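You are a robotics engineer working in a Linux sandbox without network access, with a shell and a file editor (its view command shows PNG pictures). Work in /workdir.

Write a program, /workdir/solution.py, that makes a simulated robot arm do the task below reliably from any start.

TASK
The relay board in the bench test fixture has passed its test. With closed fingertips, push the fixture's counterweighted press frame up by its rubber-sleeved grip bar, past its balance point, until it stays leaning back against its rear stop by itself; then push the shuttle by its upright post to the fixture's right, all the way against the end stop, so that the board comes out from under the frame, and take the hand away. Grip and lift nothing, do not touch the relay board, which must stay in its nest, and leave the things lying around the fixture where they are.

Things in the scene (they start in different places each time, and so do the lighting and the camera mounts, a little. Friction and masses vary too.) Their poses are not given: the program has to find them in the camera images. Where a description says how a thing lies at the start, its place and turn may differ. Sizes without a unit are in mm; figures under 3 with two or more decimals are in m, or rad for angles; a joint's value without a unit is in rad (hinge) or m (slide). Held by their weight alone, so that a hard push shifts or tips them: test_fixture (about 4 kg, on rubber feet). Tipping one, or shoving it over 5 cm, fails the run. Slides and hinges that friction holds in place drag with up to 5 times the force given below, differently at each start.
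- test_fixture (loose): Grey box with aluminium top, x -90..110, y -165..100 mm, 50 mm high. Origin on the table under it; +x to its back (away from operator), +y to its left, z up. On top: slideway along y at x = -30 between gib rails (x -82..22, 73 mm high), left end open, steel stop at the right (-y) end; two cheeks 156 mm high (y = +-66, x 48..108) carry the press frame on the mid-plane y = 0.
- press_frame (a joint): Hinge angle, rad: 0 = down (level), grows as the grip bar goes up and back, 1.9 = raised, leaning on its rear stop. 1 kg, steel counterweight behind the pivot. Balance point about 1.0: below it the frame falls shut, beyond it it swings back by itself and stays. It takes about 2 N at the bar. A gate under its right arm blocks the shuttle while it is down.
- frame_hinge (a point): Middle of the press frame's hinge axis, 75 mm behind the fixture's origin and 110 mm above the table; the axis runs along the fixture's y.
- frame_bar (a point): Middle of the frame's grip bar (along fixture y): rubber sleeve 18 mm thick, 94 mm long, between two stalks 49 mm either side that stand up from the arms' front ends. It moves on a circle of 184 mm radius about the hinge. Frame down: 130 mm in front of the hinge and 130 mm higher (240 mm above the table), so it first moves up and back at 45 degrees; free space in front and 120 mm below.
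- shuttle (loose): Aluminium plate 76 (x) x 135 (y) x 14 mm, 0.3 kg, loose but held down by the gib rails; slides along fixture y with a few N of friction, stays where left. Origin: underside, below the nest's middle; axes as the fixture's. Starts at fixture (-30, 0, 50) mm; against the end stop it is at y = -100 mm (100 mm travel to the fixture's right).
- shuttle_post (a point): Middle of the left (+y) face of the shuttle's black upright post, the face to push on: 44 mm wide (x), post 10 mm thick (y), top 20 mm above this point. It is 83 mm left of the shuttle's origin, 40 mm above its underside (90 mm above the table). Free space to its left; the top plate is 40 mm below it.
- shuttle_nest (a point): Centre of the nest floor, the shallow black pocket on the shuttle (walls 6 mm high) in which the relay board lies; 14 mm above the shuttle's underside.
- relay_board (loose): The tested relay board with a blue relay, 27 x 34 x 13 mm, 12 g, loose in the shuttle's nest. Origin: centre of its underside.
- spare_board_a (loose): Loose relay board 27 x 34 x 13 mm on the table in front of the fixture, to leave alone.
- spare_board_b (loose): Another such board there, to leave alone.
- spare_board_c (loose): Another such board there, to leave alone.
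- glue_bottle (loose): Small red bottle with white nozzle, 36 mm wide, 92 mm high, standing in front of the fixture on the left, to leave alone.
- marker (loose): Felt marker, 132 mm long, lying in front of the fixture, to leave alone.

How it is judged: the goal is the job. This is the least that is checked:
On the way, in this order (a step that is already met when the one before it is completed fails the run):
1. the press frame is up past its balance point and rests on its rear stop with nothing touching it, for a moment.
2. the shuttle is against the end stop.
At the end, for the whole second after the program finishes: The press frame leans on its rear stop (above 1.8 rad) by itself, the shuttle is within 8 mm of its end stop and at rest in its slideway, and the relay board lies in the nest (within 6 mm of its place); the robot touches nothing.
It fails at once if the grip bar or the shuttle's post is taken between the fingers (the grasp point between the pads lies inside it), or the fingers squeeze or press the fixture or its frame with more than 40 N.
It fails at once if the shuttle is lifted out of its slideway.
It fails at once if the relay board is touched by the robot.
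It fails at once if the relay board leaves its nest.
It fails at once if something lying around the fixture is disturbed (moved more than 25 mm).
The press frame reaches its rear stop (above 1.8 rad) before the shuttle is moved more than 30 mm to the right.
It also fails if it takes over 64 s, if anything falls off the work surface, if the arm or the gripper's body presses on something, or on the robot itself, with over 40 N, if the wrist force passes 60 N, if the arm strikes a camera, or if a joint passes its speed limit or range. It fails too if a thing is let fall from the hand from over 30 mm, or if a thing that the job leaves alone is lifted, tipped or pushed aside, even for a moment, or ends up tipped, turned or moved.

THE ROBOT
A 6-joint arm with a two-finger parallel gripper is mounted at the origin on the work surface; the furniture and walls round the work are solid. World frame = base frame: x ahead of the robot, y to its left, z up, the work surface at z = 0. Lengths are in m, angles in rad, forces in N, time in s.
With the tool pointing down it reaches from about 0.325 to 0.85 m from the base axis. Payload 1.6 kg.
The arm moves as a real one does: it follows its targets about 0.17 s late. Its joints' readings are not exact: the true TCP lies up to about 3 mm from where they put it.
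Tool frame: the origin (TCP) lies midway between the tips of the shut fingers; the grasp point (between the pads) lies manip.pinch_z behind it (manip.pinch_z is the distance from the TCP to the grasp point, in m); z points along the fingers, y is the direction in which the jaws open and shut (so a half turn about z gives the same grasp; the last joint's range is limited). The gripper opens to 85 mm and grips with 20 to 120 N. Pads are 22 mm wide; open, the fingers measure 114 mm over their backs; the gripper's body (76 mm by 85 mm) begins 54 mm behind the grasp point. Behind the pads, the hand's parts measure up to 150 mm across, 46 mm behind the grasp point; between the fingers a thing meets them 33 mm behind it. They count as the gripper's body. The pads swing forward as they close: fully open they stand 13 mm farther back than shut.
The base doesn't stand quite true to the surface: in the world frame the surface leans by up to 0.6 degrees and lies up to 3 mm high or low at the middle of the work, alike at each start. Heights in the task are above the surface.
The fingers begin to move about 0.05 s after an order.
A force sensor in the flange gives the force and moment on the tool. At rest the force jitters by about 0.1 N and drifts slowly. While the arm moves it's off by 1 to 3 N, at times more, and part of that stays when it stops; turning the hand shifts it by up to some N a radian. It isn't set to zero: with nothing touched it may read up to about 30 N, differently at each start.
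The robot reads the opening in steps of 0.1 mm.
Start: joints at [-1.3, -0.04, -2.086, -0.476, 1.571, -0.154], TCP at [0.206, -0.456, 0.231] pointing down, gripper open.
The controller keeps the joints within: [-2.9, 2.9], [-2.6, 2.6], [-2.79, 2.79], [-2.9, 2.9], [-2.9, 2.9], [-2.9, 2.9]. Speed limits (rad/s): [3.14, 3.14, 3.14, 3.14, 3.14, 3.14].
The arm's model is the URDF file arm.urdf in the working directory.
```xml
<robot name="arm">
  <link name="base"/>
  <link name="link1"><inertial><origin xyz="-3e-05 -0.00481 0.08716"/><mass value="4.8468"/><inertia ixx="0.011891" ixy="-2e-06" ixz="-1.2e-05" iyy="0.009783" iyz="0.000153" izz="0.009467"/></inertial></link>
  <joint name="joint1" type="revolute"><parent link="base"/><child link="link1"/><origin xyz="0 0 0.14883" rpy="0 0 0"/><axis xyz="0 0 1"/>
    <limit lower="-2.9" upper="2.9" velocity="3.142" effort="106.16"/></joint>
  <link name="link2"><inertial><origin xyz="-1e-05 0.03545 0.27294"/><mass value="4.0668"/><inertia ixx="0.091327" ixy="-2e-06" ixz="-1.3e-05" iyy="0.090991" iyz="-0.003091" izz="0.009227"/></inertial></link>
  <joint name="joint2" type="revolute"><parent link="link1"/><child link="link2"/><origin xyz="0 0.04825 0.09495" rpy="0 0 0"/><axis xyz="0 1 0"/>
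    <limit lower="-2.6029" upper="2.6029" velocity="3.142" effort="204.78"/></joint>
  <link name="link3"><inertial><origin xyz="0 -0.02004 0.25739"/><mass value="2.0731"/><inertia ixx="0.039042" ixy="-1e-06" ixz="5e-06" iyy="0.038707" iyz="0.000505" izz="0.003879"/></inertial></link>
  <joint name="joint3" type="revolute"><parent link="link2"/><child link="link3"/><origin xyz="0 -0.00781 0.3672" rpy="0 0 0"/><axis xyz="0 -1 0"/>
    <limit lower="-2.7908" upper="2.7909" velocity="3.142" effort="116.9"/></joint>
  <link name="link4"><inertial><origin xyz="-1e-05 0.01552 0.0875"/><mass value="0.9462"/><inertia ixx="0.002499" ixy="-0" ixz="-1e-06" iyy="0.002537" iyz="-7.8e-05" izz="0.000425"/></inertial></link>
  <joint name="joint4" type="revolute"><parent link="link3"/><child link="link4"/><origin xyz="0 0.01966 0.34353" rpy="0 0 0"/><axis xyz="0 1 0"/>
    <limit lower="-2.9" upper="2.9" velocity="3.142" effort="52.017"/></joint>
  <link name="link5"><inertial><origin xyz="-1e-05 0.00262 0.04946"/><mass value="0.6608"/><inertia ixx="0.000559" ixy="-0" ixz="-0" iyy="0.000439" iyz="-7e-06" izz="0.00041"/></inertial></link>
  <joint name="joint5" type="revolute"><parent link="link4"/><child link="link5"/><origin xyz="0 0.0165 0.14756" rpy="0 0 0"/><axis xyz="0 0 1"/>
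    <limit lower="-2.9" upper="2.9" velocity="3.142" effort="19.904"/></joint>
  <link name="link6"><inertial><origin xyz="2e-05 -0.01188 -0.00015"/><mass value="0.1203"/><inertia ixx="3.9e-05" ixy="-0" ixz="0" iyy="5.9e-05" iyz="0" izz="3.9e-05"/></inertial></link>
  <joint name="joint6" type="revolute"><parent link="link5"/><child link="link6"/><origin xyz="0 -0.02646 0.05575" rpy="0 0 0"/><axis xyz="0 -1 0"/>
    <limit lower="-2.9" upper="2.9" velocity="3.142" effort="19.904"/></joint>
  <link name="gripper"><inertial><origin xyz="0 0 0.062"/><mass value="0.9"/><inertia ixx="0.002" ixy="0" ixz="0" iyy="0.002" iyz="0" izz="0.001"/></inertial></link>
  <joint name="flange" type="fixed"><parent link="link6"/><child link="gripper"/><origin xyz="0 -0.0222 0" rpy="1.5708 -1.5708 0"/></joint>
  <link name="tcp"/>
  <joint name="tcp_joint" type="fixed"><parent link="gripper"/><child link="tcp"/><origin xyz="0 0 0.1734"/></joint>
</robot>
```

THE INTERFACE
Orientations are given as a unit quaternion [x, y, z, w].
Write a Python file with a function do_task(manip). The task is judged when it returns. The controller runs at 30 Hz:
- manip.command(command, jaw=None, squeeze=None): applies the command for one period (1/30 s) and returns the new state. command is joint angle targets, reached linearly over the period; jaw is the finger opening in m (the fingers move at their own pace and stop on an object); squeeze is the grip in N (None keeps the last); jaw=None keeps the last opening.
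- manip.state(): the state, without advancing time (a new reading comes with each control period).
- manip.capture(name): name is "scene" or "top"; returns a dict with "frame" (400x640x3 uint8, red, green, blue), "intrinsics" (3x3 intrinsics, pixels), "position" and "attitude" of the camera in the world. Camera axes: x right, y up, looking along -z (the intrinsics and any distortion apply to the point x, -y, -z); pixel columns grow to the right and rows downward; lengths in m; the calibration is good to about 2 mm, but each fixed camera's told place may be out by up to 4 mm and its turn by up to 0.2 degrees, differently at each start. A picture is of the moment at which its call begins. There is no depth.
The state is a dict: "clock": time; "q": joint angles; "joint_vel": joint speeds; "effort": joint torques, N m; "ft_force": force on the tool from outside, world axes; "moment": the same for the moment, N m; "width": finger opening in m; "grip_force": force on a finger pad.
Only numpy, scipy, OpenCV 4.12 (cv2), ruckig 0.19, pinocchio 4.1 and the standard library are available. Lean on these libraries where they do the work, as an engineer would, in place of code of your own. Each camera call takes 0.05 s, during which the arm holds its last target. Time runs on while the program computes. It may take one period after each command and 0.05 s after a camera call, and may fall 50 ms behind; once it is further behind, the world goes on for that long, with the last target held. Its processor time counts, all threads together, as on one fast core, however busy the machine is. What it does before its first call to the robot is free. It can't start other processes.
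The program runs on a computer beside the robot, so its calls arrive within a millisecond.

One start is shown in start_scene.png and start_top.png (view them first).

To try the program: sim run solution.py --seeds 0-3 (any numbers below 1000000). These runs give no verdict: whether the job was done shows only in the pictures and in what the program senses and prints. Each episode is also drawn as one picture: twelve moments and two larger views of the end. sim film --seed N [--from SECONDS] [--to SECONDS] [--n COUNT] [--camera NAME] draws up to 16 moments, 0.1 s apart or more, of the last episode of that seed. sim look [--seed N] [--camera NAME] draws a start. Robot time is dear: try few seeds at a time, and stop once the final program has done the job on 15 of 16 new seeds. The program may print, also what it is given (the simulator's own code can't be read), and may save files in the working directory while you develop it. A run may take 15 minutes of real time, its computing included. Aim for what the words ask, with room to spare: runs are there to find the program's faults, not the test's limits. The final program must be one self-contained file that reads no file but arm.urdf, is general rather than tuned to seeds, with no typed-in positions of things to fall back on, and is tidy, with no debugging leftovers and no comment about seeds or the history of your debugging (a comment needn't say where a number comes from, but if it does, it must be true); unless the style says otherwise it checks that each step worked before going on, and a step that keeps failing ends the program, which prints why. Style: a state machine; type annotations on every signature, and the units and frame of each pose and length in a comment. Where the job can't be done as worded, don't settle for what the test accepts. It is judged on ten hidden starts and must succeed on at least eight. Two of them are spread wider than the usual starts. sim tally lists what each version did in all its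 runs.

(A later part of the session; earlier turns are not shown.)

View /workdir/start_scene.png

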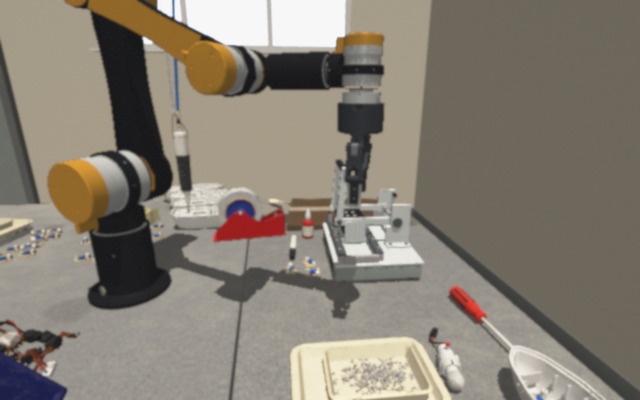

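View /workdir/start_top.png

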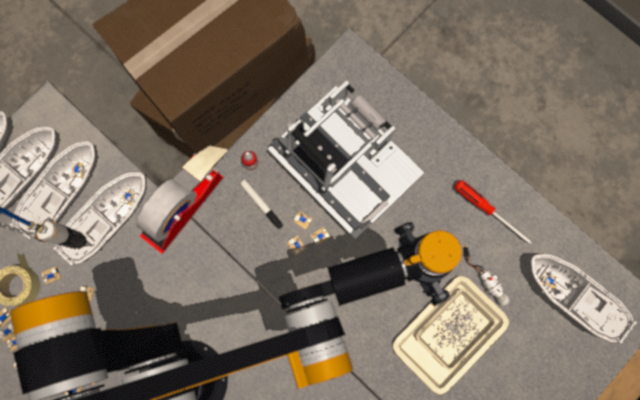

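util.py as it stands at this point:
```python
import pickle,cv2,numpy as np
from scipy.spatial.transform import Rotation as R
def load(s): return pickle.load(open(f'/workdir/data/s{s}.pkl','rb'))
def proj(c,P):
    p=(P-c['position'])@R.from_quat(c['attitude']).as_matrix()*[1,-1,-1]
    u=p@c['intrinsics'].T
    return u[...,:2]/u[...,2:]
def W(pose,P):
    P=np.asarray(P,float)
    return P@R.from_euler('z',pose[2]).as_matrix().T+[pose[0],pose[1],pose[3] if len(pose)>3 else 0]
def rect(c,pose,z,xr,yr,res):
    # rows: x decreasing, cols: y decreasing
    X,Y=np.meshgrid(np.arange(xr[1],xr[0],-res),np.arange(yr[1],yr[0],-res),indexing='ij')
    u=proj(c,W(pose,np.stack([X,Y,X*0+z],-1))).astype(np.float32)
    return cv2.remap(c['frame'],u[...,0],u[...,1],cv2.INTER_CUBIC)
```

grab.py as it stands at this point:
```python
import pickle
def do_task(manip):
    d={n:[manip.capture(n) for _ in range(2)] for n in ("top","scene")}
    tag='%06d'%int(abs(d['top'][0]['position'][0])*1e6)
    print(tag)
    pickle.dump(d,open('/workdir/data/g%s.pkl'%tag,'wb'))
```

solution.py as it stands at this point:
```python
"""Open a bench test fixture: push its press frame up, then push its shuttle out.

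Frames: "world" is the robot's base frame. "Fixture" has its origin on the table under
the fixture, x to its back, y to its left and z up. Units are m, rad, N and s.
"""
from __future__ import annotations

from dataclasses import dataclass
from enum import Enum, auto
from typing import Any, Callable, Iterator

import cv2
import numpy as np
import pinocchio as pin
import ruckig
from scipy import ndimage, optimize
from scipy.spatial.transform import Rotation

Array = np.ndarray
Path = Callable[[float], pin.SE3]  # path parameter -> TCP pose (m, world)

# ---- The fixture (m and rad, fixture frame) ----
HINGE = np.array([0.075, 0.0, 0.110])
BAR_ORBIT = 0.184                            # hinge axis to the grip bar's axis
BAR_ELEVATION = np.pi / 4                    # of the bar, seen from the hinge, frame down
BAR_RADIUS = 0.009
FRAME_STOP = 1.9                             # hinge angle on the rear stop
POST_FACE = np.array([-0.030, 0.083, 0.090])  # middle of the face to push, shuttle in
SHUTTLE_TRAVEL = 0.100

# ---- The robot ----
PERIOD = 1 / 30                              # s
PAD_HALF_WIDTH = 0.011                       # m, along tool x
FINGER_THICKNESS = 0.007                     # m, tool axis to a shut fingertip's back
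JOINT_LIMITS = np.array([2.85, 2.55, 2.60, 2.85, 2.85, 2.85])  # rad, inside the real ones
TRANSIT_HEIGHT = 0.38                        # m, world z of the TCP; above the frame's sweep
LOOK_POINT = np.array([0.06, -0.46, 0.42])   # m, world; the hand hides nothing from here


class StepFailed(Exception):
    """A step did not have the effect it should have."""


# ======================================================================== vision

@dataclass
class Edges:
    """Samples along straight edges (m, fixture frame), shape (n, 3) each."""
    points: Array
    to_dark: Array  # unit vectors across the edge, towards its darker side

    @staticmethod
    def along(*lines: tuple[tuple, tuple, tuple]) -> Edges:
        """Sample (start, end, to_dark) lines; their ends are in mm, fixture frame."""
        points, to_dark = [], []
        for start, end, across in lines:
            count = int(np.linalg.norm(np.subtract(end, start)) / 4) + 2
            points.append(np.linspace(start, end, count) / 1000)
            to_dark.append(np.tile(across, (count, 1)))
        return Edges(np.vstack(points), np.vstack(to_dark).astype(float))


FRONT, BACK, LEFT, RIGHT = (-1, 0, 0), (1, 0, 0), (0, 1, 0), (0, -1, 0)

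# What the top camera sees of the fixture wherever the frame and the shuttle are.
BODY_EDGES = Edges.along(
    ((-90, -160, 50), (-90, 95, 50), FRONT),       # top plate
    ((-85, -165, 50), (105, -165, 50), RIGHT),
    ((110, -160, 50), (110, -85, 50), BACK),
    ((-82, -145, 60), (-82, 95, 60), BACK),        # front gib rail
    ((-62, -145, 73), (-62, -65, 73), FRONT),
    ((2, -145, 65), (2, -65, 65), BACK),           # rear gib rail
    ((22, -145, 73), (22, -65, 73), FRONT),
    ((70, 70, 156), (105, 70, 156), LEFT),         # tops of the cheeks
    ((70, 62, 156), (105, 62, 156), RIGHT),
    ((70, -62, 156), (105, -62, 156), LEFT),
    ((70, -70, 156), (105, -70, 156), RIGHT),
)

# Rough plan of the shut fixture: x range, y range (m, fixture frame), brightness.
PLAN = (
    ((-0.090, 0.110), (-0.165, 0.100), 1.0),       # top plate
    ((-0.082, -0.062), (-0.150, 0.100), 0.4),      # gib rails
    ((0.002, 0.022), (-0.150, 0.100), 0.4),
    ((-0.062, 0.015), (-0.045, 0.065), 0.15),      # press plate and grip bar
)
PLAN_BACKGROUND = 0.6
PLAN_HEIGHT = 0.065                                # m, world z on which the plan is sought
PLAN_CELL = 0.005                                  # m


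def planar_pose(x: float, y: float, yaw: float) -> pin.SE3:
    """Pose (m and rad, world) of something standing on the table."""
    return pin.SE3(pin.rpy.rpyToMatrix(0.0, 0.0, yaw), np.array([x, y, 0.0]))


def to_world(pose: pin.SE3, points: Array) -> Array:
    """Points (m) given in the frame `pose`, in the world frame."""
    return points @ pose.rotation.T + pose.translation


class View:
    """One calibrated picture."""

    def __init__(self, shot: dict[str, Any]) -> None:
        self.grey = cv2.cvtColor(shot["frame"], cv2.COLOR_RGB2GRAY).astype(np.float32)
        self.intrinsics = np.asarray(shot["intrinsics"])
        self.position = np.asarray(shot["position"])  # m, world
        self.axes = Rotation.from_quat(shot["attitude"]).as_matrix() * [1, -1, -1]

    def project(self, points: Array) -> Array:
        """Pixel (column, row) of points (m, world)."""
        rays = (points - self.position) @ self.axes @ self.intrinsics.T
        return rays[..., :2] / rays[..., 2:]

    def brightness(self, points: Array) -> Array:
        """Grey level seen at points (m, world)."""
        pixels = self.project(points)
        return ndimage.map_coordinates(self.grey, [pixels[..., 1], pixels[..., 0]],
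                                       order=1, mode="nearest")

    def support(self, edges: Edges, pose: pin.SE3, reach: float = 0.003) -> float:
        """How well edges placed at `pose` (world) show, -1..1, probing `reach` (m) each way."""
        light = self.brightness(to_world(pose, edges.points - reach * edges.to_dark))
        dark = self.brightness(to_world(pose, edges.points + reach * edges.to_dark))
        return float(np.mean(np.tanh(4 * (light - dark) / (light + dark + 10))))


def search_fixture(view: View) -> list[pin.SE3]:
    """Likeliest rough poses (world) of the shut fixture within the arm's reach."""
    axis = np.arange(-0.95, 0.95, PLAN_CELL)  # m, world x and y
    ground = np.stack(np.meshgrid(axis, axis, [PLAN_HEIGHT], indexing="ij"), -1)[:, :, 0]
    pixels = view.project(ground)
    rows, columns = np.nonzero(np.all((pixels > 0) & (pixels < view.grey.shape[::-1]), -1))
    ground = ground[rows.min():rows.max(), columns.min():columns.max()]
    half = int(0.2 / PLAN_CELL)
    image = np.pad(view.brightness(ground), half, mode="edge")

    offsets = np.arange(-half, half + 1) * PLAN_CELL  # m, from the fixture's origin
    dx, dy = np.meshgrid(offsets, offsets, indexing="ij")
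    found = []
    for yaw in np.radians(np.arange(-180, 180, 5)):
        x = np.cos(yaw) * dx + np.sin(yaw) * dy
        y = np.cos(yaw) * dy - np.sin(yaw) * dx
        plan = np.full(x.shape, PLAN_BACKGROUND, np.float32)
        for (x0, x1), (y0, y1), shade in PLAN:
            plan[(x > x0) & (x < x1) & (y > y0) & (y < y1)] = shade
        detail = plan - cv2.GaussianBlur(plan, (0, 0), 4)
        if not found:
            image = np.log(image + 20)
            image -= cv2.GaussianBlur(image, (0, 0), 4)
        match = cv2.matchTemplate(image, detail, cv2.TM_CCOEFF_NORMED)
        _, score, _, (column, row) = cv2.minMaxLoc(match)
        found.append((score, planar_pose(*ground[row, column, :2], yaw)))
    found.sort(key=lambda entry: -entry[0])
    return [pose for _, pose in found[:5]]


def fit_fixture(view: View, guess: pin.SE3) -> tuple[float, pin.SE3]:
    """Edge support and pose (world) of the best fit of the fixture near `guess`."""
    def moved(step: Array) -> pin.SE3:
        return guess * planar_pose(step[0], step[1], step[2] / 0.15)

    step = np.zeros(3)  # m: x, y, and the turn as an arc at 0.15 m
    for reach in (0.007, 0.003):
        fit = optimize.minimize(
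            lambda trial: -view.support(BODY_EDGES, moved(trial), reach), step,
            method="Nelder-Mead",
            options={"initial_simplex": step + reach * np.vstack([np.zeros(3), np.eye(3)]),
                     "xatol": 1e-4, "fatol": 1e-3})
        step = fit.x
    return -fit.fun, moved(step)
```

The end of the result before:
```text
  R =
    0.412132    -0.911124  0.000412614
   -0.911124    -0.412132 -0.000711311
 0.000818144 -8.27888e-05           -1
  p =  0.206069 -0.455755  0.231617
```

```bash
cd /workdir; python3 - <<'E'
v=open('vis.part').read()
v=v.replace('''class StepFailed(Exception):
    """A step did not have the effect it should have."""
''','''LAG_PERIODS = 6                              # the arm is this far behind its targets
FREE_FORCE = 15.0                            # N; more than this in free space is a collision


class StepFailed(Exception):
    """A step did not have the effect it should have."""


class Blocked(StepFailed):
    """A move met more force than it was allowed."""

    def __init__(self, pose: pin.SE3, force: Array) -> None:
        super().__init__(f"met {np.linalg.norm(force):.0f} N at "
                         f"{np.round(pose.translation, 3)} m (world)")
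        self.pose = pose  # of the TCP at that moment (m, world)
''')
open('vis.part','w').write(v)
E
cat > task.part <<'E'


HAND_DOWN = np.diag([1.0, -1.0, -1.0])
def bar_position(angle):
    e=BAR_ELEVATION+angle
    return HINGE+BAR_ORBIT*np.array([-np.cos(e),0,np.sin(e)])
def bar_pose(fixture, angle, lean, gap=0.0):
    tilt=np.interp(angle,[0,0.9],[lean,0])
    depth=np.interp(angle,[0,0.9],[0.025,0.016])
    R=pin.rpy.rpyToMatrix(0,-tilt,0)@HAND_DOWN
    return fixture*pin.SE3(R,bar_position(angle)+R@np.array([-(BAR_RADIUS+PAD_HALF_WIDTH+gap),0,depth]))
def post_pose(fixture, travel):
    R=pin.rpy.rpyToMatrix(-0.2,0,0)@HAND_DOWN
    return fixture*pin.SE3(R,POST_FACE+[0,FINGER_THICKNESS-travel,-0.002])
def do_task(manip):
    arm=Arm(manip)
    look=pin.SE3(arm.pose(arm.target).rotation,LOOK_POINT)
    def see():
        arm.rise(); arm.swing_to(look); arm.tare(); manip.capture('scene'); return View(manip.capture('top'))
    v=see()
    sc,fx=max((fit_fixture(v,p) for p in search_fixture(v)),key=lambda e:e[0]); print(sc,fx.translation)
    manip.note('fx',fx.homogeneous)
    for lean in np.radians([25,20,15,10,5,0]):
        pre=bar_pose(fx,0,lean,0.03)
        if arm.reaches([above(pre),pre]): break
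    print(lean)
    arm.swing_to(above(pre)); arm.line_to(pre,0.15); arm.tare(); manip.note('arc',0)
    arm.line_to(bar_pose(fx,0,lean,0.008),0.04)
    arm.follow(lambda a:bar_pose(fx,a,lean,np.interp(a,[0,.15],[0.008,0])),0,1.35,0.27,18)
    manip.note('arcend',0)
    v=see()
    sc,f2=fit_fixture(v,fx); print(sc,(fx.inverse()*f2).translation); fx=f2
    pre=post_pose(fx,-0.025)
    arm.swing_to(above(pre)); arm.line_to(pre,0.15); arm.tare(); manip.note('slide',0)
    F=arm.line_to(post_pose(fx,0.085),0.035,20)
    drag=np.median(np.linalg.norm(F[-40:-10],axis=1)); print('drag',drag)
    try: arm.line_to(post_pose(fx,0.115),0.006,drag+6)
    except Blocked as b: print(b,post_pose(fx,0).actInv(b.pose).translation, fx.actInv(b.pose).translation)
    manip.note('stop',0)
    arm.line_to(post_pose(fx,0.08),0.04,25)
    v=see()
    sc,f2=fit_fixture(v,fx); print(sc,(fx.inverse()*f2).translation)
E
cat > wrap.part <<'E'


_real_task = do_task
def do_task(manip):
    import pickle
    class P:
        pinch_z=manip.pinch_z
        def __init__(s): s.log=[]; s.shots=[]; s.notes=[]
        def state(s): return manip.state()
        def command(s,q,**k):
            r=manip.command(q,**k); s.log.append((np.array(q),r)); return r
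        def capture(s,n):
            c=manip.capture(n); s.shots.append((n,manip.state()['clock'],c)); return c
        def note(s,n,v): s.notes.append((n,manip.state()['clock'],v))
    p=P()
    try: _real_task(p)
    finally:
        tag='%06d'%int(abs([c for n,_,c in p.shots if n=='top'][0]['position'][0])*1e6)
        print('TAG',tag)
        pickle.dump(p.__dict__,open('/workdir/data/g%s.pkl'%tag,'wb'))
E
cat > go.sh <<'E'
sim run dev.py --seeds $1 > log.txt; grep -v TAG log.txt
python3 - <<'P'
import re,os
for s,tag in re.findall(r'seed (\d+):.*?TAG (\d+)',open('log.txt').read(),re.S): os.rename(f'data/g{tag}.pkl',f'data/r{s}.pkl')
P
E
cat vis.part mot.part task.part wrap.part > dev.py; bash go.sh 1; ls pics
```

```text
seed 1: ran (37.1 s, 0.17 s of it while the program computed)
  peaks (forces smoothed over 0.04 s; joint_speed as a share of its limit): {'wrist_N': 9.38, 'joint_speed': 0.33}
  printed:
    0.7251046299934387 [ 0.48372898 -0.37182766  0.        ]
    0.4363323129985824
    0.734004020690918 [-0.00071472 -0.00016505  0.        ]
    drag 1.4482301646512905
    met 8 N at [ 0.454 -0.361  0.088] m (world) [0.00025299 0.09584422 0.01939316] [-0.02974701 -0.00778654  0.08803472]
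    0.7559344172477722 [0.00038845 0.00010436 0.        ]
seed 1 drawn, picture: /workdir/pics/film_15_1.png
1 run
S.png
T.png
a.png
b.png
film_15_1.png
look_1.png
look_2.png
```

View /workdir/pics/film_15_1.png

```bash
cd /workdir; cat > lg.py <<'E'
from util import *
import sys, pinocchio as pin
m=pin.buildModelFromUrdf('arm.urdf');dd=m.createData()
d=pickle.load(open(f'data/r{sys.argv[1]}.pkl','rb'))
fx=pin.SE3(d['notes'][0][2]); print([(n,round(t,1)) for n,t,_ in d['notes']])
t0,t1,st=float(sys.argv[2]),float(sys.argv[3]),int(sys.argv[4]);F0=None
for q,r in [e for e in d['log'] if t0<e[1]['clock']<t1][::st]:
    pin.framesForwardKinematics(m,dd,r['q']);p=fx.actInv(dd.oMf[m.getFrameId('tcp')]).translation
    if F0 is None:F0=r['ft_force']
    print('%.2f'%r['clock'],(p*1000).round(1),(fx.rotation.T@(r['ft_force']-F0)).round(1),r['width'],round(r['grip_force'],1))
E
python3 lg.py 1 0 40 8
python3 - <<'E'
from util import *
d=pickle.load(open('data/r1.pkl','rb'))
T=[cv2.resize(c['frame'][10:230,250:480,::-1],None,fx=2.8,fy=2.8,interpolation=cv2.INTER_CUBIC) for n,_,c in d['shots'] if n=='top']
S=[cv2.resize(c['frame'][120:320,290:520,::-1],None,fx=2.8,fy=2.8,interpolation=cv2.INTER_CUBIC) for n,_,c in d['shots'] if n=='scene']
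cv2.imwrite('pics/a.png',np.vstack([np.hstack(T),np.hstack(S)]))
E
```

View /workdir/pics/a.png

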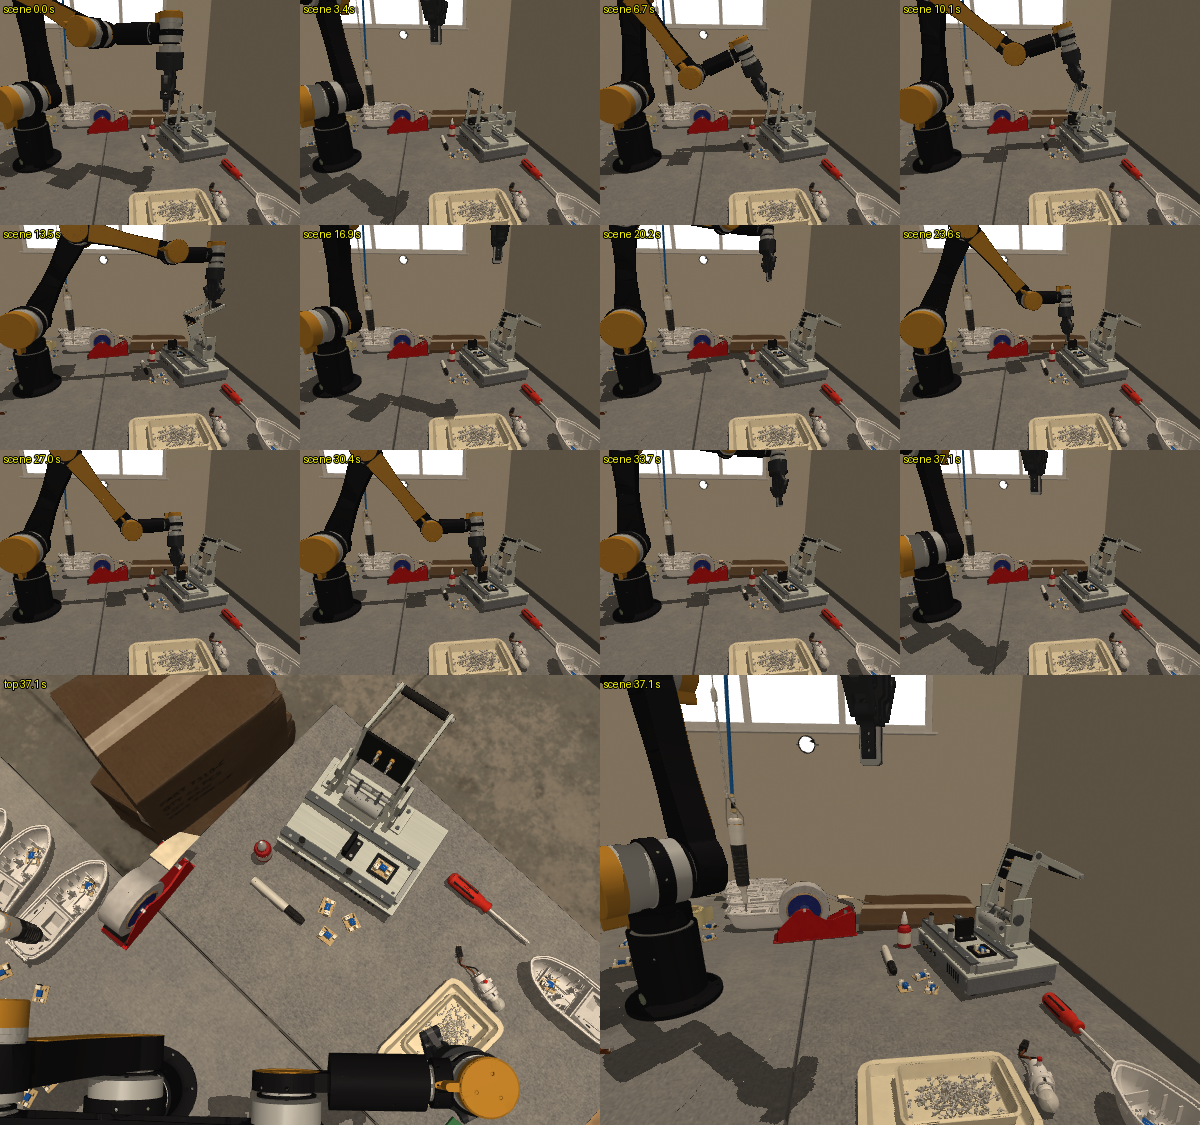

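```text
[('fx', 3.3), ('arc', 7.4), ('arcend', 14.4), ('slide', 23.2), ('stop', 30.1)]
0.03 [-180.2 -227.8  230.8] [0. 0. 0.] 0.08535 0.0
0.30 [-180.4 -227.6  233.8] [-0.4  1.  -0.8] 0.05159999999999999 0.0
0.57 [-180.1 -227.9  264.9] [0.4 2.1 0.5] 0.00975 0.0
0.83 [-179.8 -228.1  316.6] [-0.3 -0.  -0.3] 0.0 0.0
1.10 [-179.8 -228.1  363.8] [-0.5 -0.  -0.6] 0.0 0.0
1.37 [-180.2 -227.8  379. ] [-0.1  0.3  0.5] 0.0 0.0
1.63 [-180.4 -227.8  379.9] [-0.1  0.9 -0.3] 0.0 0.0
1.90 [-196.2 -243.4  386.2] [1.6 1.9 0.3] 0.0 0.0
2.17 [-250.2 -287.8  405.4] [ 0.7  2.1 -1.6] 0.0 0.0
2.43 [-291.7 -312.9  418.5] [-0.6 -0.5 -0.2] 0.0 0.0
2.70 [-296.8 -315.1  419.8] [-0.   0.8 -0.4] 0.0 0.0
2.97 [-296.7 -315.   420. ] [-0.3  0.8 -0.6] 0.0 0.0
3.50 [-296.8 -315.   420. ] [-0.3  1.1 -0.8] 0.0 0.0
3.77 [-278.4 -306.1  417.7] [-1.7  1.  -0.7] 0.0 0.0
4.03 [-215.1 -261.3  406.7] [-2.3  2.8 -0.5] 0.0 0.0
4.30 [-140.4 -169.4  393.3] [0.7 3.4 0.9] 0.0 0.0
4.57 [-98.8 -63.1 384.3] [-0.4  4.9  2.3] 0.0 0.0
4.83 [-90.2  -7.2 381. ] [-2.7  4.7  2.8] 0.0 0.0
5.10 [-8.980e+01 -3.000e-01  3.803e+02] [-2.9  4.3  2.2] 0.0 0.0
5.37 [-90.   -0.7 378.7] [-3.   4.   3.6] 0.0 0.0
5.63 [-89.8  -0.7 354.8] [-2.5  5.1  3.2] 0.0 0.0
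5.90 [-89.7  -0.7 316. ] [-4.1  4.3  2.4] 0.0 0.0
6.17 [-89.7  -0.8 276.1] [-2.1  3.7  3. ] 0.0 0.0
6.43 [-89.6  -0.8 236.1] [-2.6  5.6  2.7] 0.0 0.0
6.70 [-90.   -0.7 204.5] [-3.1  2.1  2.8] 0.0 0.0
6.97 [-89.9  -0.3 197. ] [-2.4  4.9  3.1] 0.0 0.0
7.23 [-89.8  -0.  196.5] [-2.2  4.   2.7] 0.0 0.0
7.50 [-89.9   0.  196.4] [-2.8  3.9  3. ] 0.0 0.0
7.77 [-89.6   0.2 196.2] [-2.6  4.1  3.5] 0.0 0.0
8.03 [-82.7   0.3 199.6] [-3.9  4.3  2.4] 0.0 0.0
8.30 [-7.390e+01  1.000e-01  2.038e+02] [-3.3  3.9  2.7] 0.0 0.0
8.57 [-70.2   0.  205.5] [-3.5  4.   2.1] 0.0 0.0
8.83 [-69.9   0.  205.6] [-3.8  4.1  2.5] 0.0 0.0
9.10 [-67.8   0.  206.7] [-3.   3.5  1.6] 0.0 0.0
9.37 [-58.2  -0.  216.4] [-6.1  4.1  1.3] 0.0 2.6
9.63 [-4.610e+01 -1.000e-01  2.272e+02] [-7.3  3.5  3.8] 0.0 1.6
9.90 [-3.59e+01 -1.00e-01  2.36e+02] [-6.6  4.1  3.3] 0.0 1.4
10.17 [-26.   -0.  244.6] [-3.   4.5  0.7] 0.0 0.6
10.43 [-15.3  -0.  251.8] [-3.   4.5  0.9] 0.0 0.6
10.70 [-4.100e+00 -1.000e-01  2.582e+02] [-2.9  3.9  0.4] 0.0 0.7
10.97 [ 7.600e+00 -1.000e-01  2.638e+02] [-3.   4.6  1.6] 0.0 0.6
11.23 [ 1.950e+01 -1.000e-01  2.685e+02] [-2.7  3.7  0.9] 0.0 0.6
11.50 [ 3.180e+01 -2.000e-01  2.723e+02] [-2.1  3.6  0.8] 0.0 0.5
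11.77 [ 4.420e+01 -2.000e-01  2.752e+02] [-1.9  4.   0.9] 0.0 0.5
12.03 [ 5.670e+01 -2.000e-01  2.771e+02] [-0.5  3.6  1. ] 0.0 0.4
12.30 [ 6.930e+01 -1.000e-01  2.779e+02] [-0.5  4.3  1.6] 0.0 0.3
12.57 [ 82.3   0.  276.6] [-1.1  4.7  1.1] 0.0 0.2
12.83 [ 95.4   0.  273.5] [0.5 4.6 0.3] 0.0 0.1
13.10 [108.2   0.  270.1] [-1.3  4.4  0.1] 0.0 0.1
13.37 [120.8   0.  265.8] [-0.   4.7  0.5] 0.0 0.0
13.63 [133.   -0.  260.6] [ 0.2  3.9 -0.2] 0.0 0.0
13.90 [144.6   0.  254.6] [-0.6  4.4 -0.3] 0.0 0.0
14.17 [152.1  -0.  250.1] [0.1 4.7 0.9] 0.0 0.0
14.43 [153.4   0.  249.6] [-0.7  4.1 -0.4] 0.0 0.0
14.70 [153.4  -0.  250.5] [ 0.1  4.6 -0.4] 0.0 0.0
14.97 [153.7  -0.  275.9] [ 0.6  3.4 -0.3] 0.0 0.0
15.23 [ 1.541e+02 -1.000e-01  3.271e+02] [-0.6  4.2 -1.9] 0.0 0.0
15.50 [153.7  -0.  372.2] [ 1.   4.6 -0.7] 0.0 0.0
15.77 [153.3  -0.  380. ] [-0.3  4.5 -0.9] 0.0 0.0
16.03 [ 1.531e+02 -3.000e-01  3.799e+02] [-0.5  3.2 -0.7] 0.0 0.0
16.30 [128.4 -47.5 391.8] [ 0.3  7.  -0.4] 0.0 0.0
16.57 [  44.4 -161.5  419.5] [ 0.2  2.6 -1.3] 0.0 0.0
16.83 [ -89.9 -263.   436.6] [ 0.9  3.4 -2. ] 0.0 0.0
17.10 [-220.4 -308.   432.8] [-1.3  1.3 -0.4] 0.0 0.0
17.37 [-286.6 -315.4  422.9] [ 0.2  0.1 -1.2] 0.0 0.0
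17.63 [-296.5 -315.2  420.2] [ 0.   0.7 -0.3] 0.0 0.0
17.90 [-296.7 -315.   420. ] [-0.1  1.2 -0.2] 0.0 0.0
18.27 [-296.8 -315.   420. ] [ 0.1  0.8 -0. ] 0.0 0.0
18.53 [-288.1 -309.7  418.7] [-1.3 -0.6  1.1] 0.0 0.0
18.80 [-237.1 -277.4  415.7] [-0.4  1.   0.4] 0.0 0.0
19.07 [-155.  -200.9  408.4] [-0.1 -0.2 -1.3] 0.0 0.0
19.33 [-85.  -93.4 398.6] [ 1.4  2.  -0.1] 0.0 0.0
19.60 [-43.7  28.5 387.5] [0.8 3.8 0.8] 0.0 0.0
19.87 [-33.3 102.4 380.5] [ 0.7  5.9 -0.8] 0.0 0.0
20.13 [-31.6 114.5 379.9] [-0.4  4.9 -0.8] 0.0 0.0
20.40 [-30.3 113.7 380.2] [-0.1  5.1 -0.3] 0.0 0.0
20.67 [-30.7 114.2 359.1] [-0.2  5.   0.5] 0.0 0.0
20.93 [-30.7 114.4 320.9] [ 1.   4.9 -0.2] 0.0 0.0
21.20 [-30.7 114.4 281. ] [-0.8  5.7 -1.7] 0.0 0.0
21.47 [-30.7 114.4 241. ] [0.2 4.7 0.2] 0.0 0.0
21.73 [-30.7 114.4 201. ] [1.1 4.7 1.8] 0.0 0.0
22.00 [-30.7 114.4 161. ] [ 0.1  5.1 -0.2] 0.0 0.0
22.27 [-30.7 114.4 121.2] [ 1.2  6.4 -0.6] 0.0 0.0
22.53 [-31.1 114.4  93.2] [-0.4  5.5 -0.7] 0.0 0.0
22.80 [-31.  114.7  88.5] [0.1 5.7 0. ] 0.0 0.0
23.07 [-31.1 114.7  88.1] [-0.2  6.3  0.4] 0.0 0.0
23.33 [-31.2 114.7  88. ] [-0.1  5.9  0.7] 0.0 0.0
23.60 [-31.4 114.4  87.8] [0.1 5.9 0.3] 0.0 0.0
23.87 [-31.6 107.6  86.8] [-0.4  5.7 -0.8] 0.0 0.0
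24.13 [-31.2  96.6  87.5] [-0.8  5.6 -0.1] 0.0 0.0
24.40 [-31.3  89.1  87.8] [-0.1  6.6 -1.9] -0.0 0.3
24.67 [-31.1  79.   87.9] [-0.4  6.8 -1.2] -0.0 0.3
24.93 [-31.   69.4  88. ] [ 0.4  7.  -1.7] -0.0 0.3
25.20 [-30.9  60.   88. ] [-0.1  6.7 -0.3] -0.0 0.3
25.47 [-30.8  50.7  88.1] [-0.1  6.5 -0.4] -0.0 0.4
25.73 [-30.8  41.3  88.1] [1.  6.2 0.1] -0.0 0.4
26.00 [-30.7  32.   88.2] [0.3 6.5 0.8] -0.0 0.5
26.27 [-30.8  22.6  88.3] [ 1.1  6.4 -0.2] -0.0 0.4
26.53 [-30.7  13.2  88.6] [ 0.5  5.4 -1.5] -0.0 0.3
26.80 [-30.5   6.2  88.8] [0.2 5.8 0.6] -0.0 0.4
27.07 [-30.6   4.8  88.3] [0.3 6.6 0.1] -0.0 0.4
27.33 [-30.7   4.7  88.1] [ 0.5  6.3 -0.2] -0.0 0.4
27.60 [-30.7   4.   88. ] [0.2 6.5 0.2] -0.0 0.5
27.87 [-30.7   2.5  88. ] [-0.2  7.   0.2] -0.0 0.4
28.13 [-30.7   0.9  88. ] [0.6 7.3 0.4] -0.0 0.5
28.40 [-30.7  -0.7  88. ] [1.1 6.7 0.1] -0.0 0.5
28.67 [-30.7  -2.3  88. ] [ 0.3  6.3 -0.2] -0.0 0.5
28.93 [-30.7  -3.9  88. ] [ 0.1  7.2 -0.2] -0.0 0.5
29.20 [-30.7  -5.5  88. ] [0.2 7.3 0.1] -0.0 0.5
29.47 [-30.7  -7.1  88. ] [-0.1  7.   0.3] -0.0 0.5
29.73 [-30.6  -7.9  88. ] [ 0.3 10.2  0.9] -0.0 2.2
30.00 [-30.4  -8.1  88. ] [-0.6 14.7  2.2] -0.0 4.5
30.27 [-30.4  -8.   88. ] [-0.3 12.3  1.5] -0.0 3.1
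30.53 [-30.7  -7.4  87.9] [ 0.   6.1 -0.8] -0.0 0.0
30.80 [-31.5   0.9  86.8] [0.9 4.3 0.6] 0.0 0.0
31.07 [-31.6   8.6  86.8] [ 0.2  5.2 -0.7] 0.0 0.0
31.33 [-31.    9.6  87.7] [-0.1  4.4 -1. ] 0.0 0.0
31.60 [-31.1   9.7  91. ] [-0.5  5.2 -1.7] 0.0 0.0
31.87 [-30.7   9.6 122.2] [ 0.5  5.3 -0.7] 0.0 0.0
32.13 [-30.3   9.6 173.9] [ 0.   4.2 -1.5] 0.0 0.0
32.40 [-30.3   9.6 227.1] [ 0.3  5.5 -2. ] 0.0 0.0
32.67 [-30.4   9.6 280.4] [ 0.2  5.3 -0.6] 0.0 0.0
32.93 [-30.4   9.6 333.6] [-0.7  5.3  0.7] 0.0 0.0
33.20 [-30.6   9.6 372.7] [ 0.5  5.2 -0.2] 0.0 0.0
33.47 [-30.9   9.7 379.6] [-0.1  5.2 -1.2] 0.0 0.0
33.73 [-31.5   8.6 380.5] [-0.1  7.4 -1.2] 0.0 0.0
34.00 [-46.  -38.3 386.8] [ 2.2  4.2 -0.6] 0.0 0.0
34.27 [ -95.5 -138.   398.3] [-0.3  3.  -0.7] 0.0 0.0
34.53 [-176.8 -235.7  410.1] [1.1 3.7 0.1] 0.0 0.0
34.80 [-257.1 -295.3  418.4] [ 0.3 -1.   0.6] 0.0 0.0
35.07 [-293.2 -314.1  421.1] [0.2 0.7 0. ] 0.0 0.0
35.33 [-296.7 -315.1  420.3] [0.5 0.3 0.2] 0.0 0.0
35.60 [-296.7 -315.   420.1] [0.3 0.1 0.2] 0.0 0.0
```

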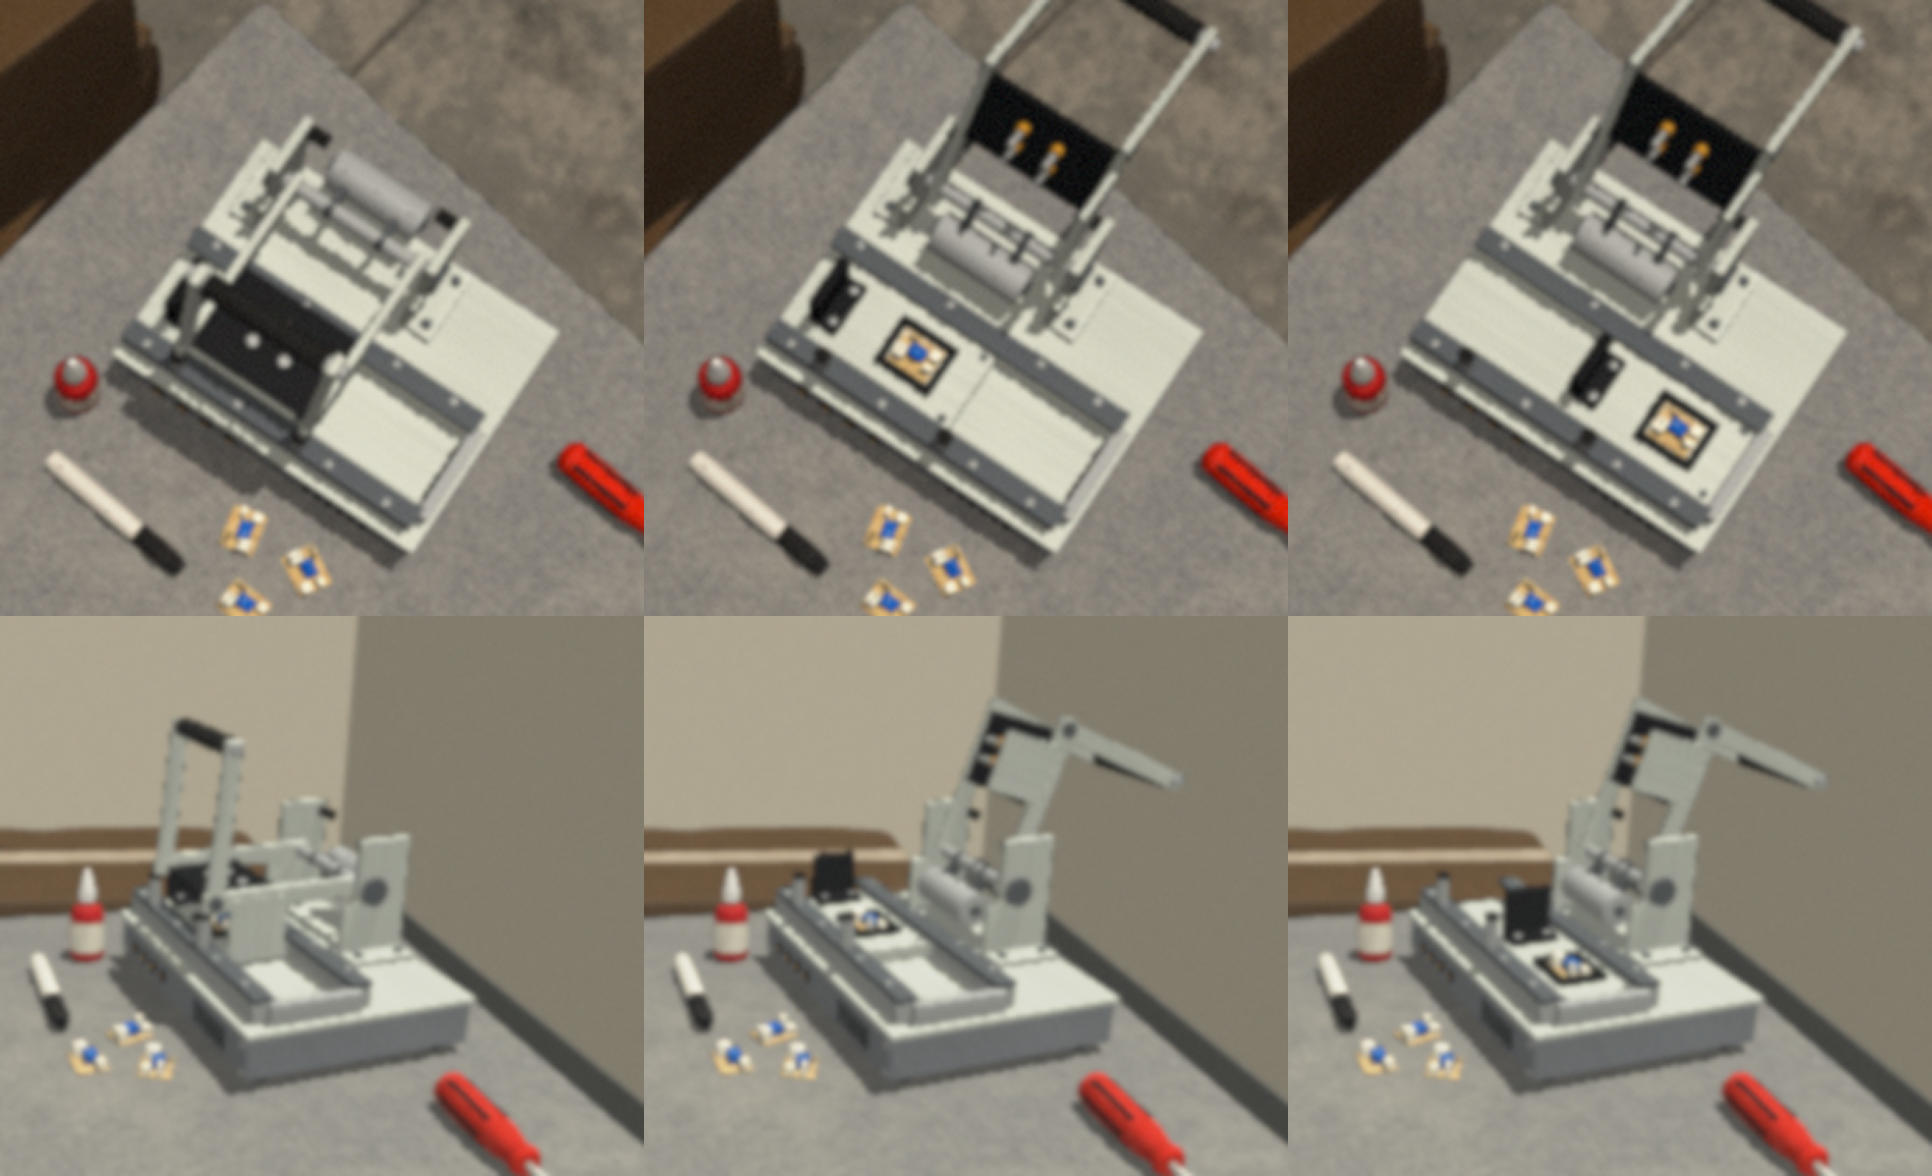

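```bash
cd /workdir; sim film --seed 1 --from 12.4 --to 16.2 --n 12 --camera scene; python3 - <<'E'
from util import *
import solution as S, pinocchio as pin
d=pickle.load(open('data/r1.pkl','rb'))
T=[c for n,_,c in d['shots'] if n=='top']
fx=pin.SE3(d['notes'][0][2])
def grid(c,fn,xr,yr,res=0.3):
    X,Y=np.meshgrid(np.arange(xr[1],xr[0],-res),np.arange(yr[1],yr[0],-res),indexing='ij')
    u=proj(c,S.to_world(fx,fn(X/1000,Y/1000))).astype(np.float32)
    im=cv2.remap(c['frame'],u[...,0],u[...,1],cv2.INTER_CUBIC)[...,::-1].copy()
    for x in range(xr[0],xr[1],10):
        r=int((xr[1]-x)/res);cv2.putText(im,str(x),(0,r+4),0,.4,(0,255,255))
        for y in range(yr[0],yr[1],10): cv2.circle(im,(int((yr[1]-y)/res),r),1,(0,0,255),-1)
    for y in range(yr[0],yr[1],20): cv2.putText(im,str(y),(int((yr[1]-y)/res)-10,15),0,.4,(0,255,255))
    return im
def fr(th,h): return lambda r,y:np.stack([.075-r*np.cos(th)+h*np.sin(th),y,.11+r*np.sin(th)+h*np.cos(th)],-1)
a=[grid(c,lambda x,y:np.stack([x,y,x*0+.07],-1),(-90,30),(-170,110)) for c in T[1:]]
b=[grid(T[0],fr(0,-.004),(30,180),(-140,140)),grid(T[1],fr(1.9,-.012),(30,180),(-140,140))]
cv2.imwrite('pics/a.png',np.vstack([np.hstack(a),np.hstack(b)]))
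E
ls pics
```

View /workdir/pics/a.png

```text
picture: /workdir/pics/part_0_1.png
S.png
T.png
a.png
b.png
film_15_1.png
look_1.png
look_2.png
part_0_1.png
```

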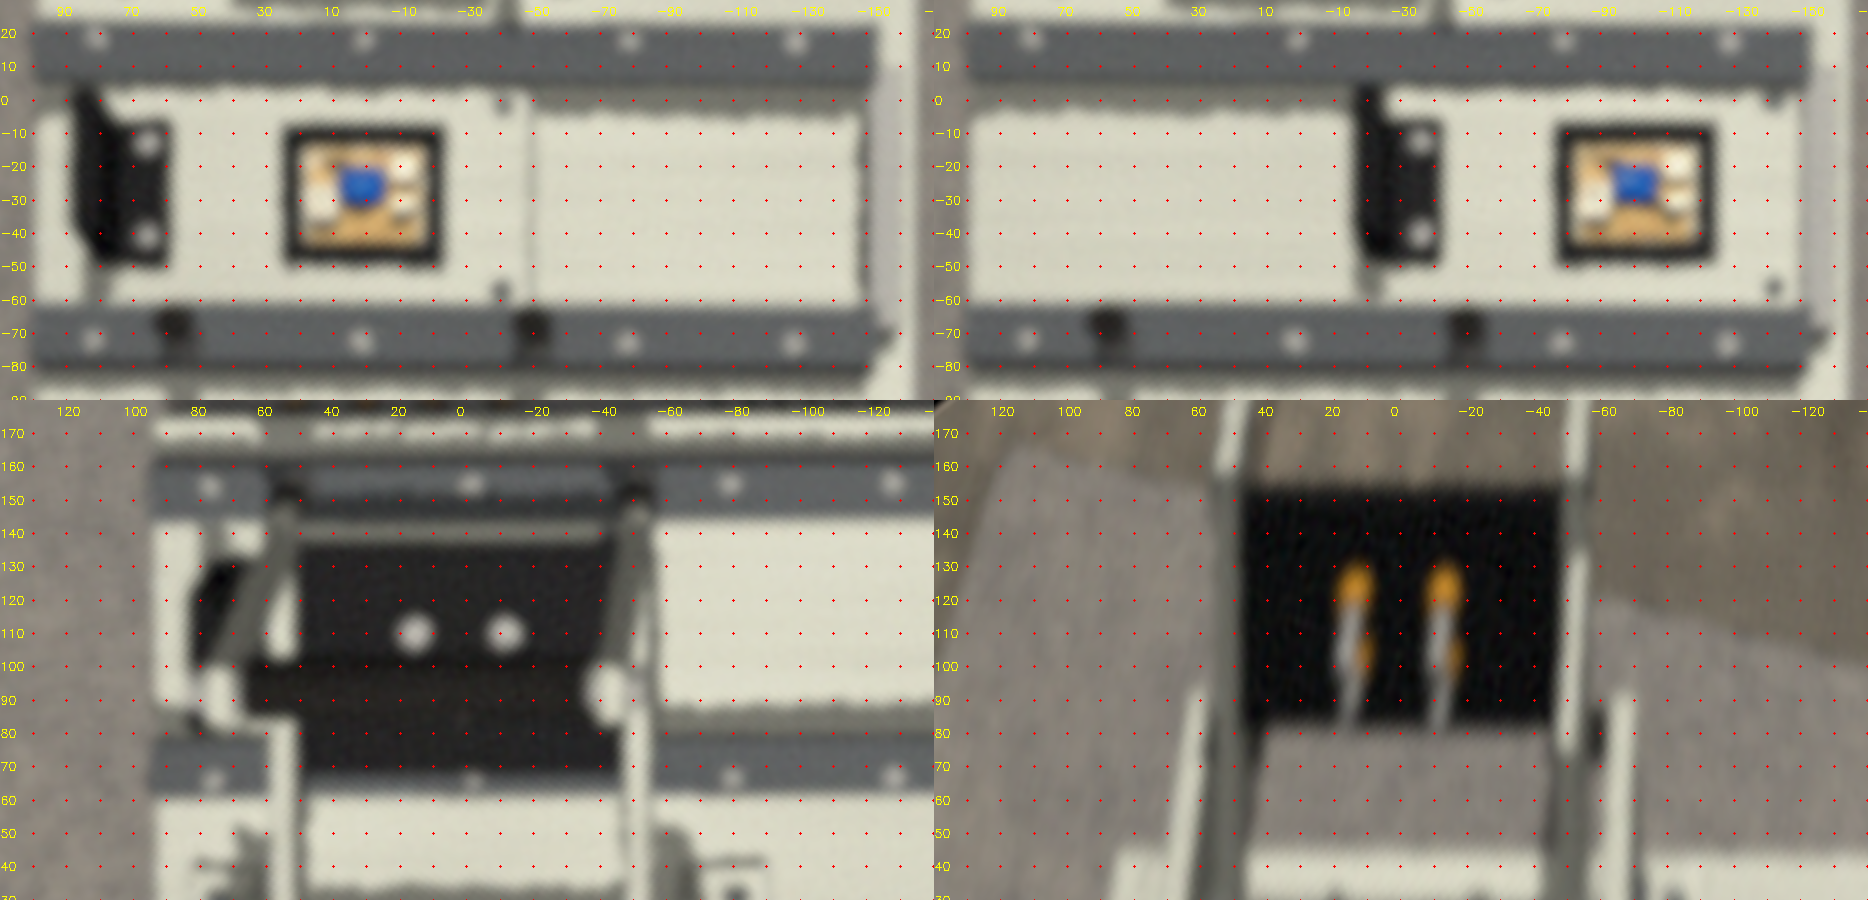

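View /workdir/pics/part_0_1.png

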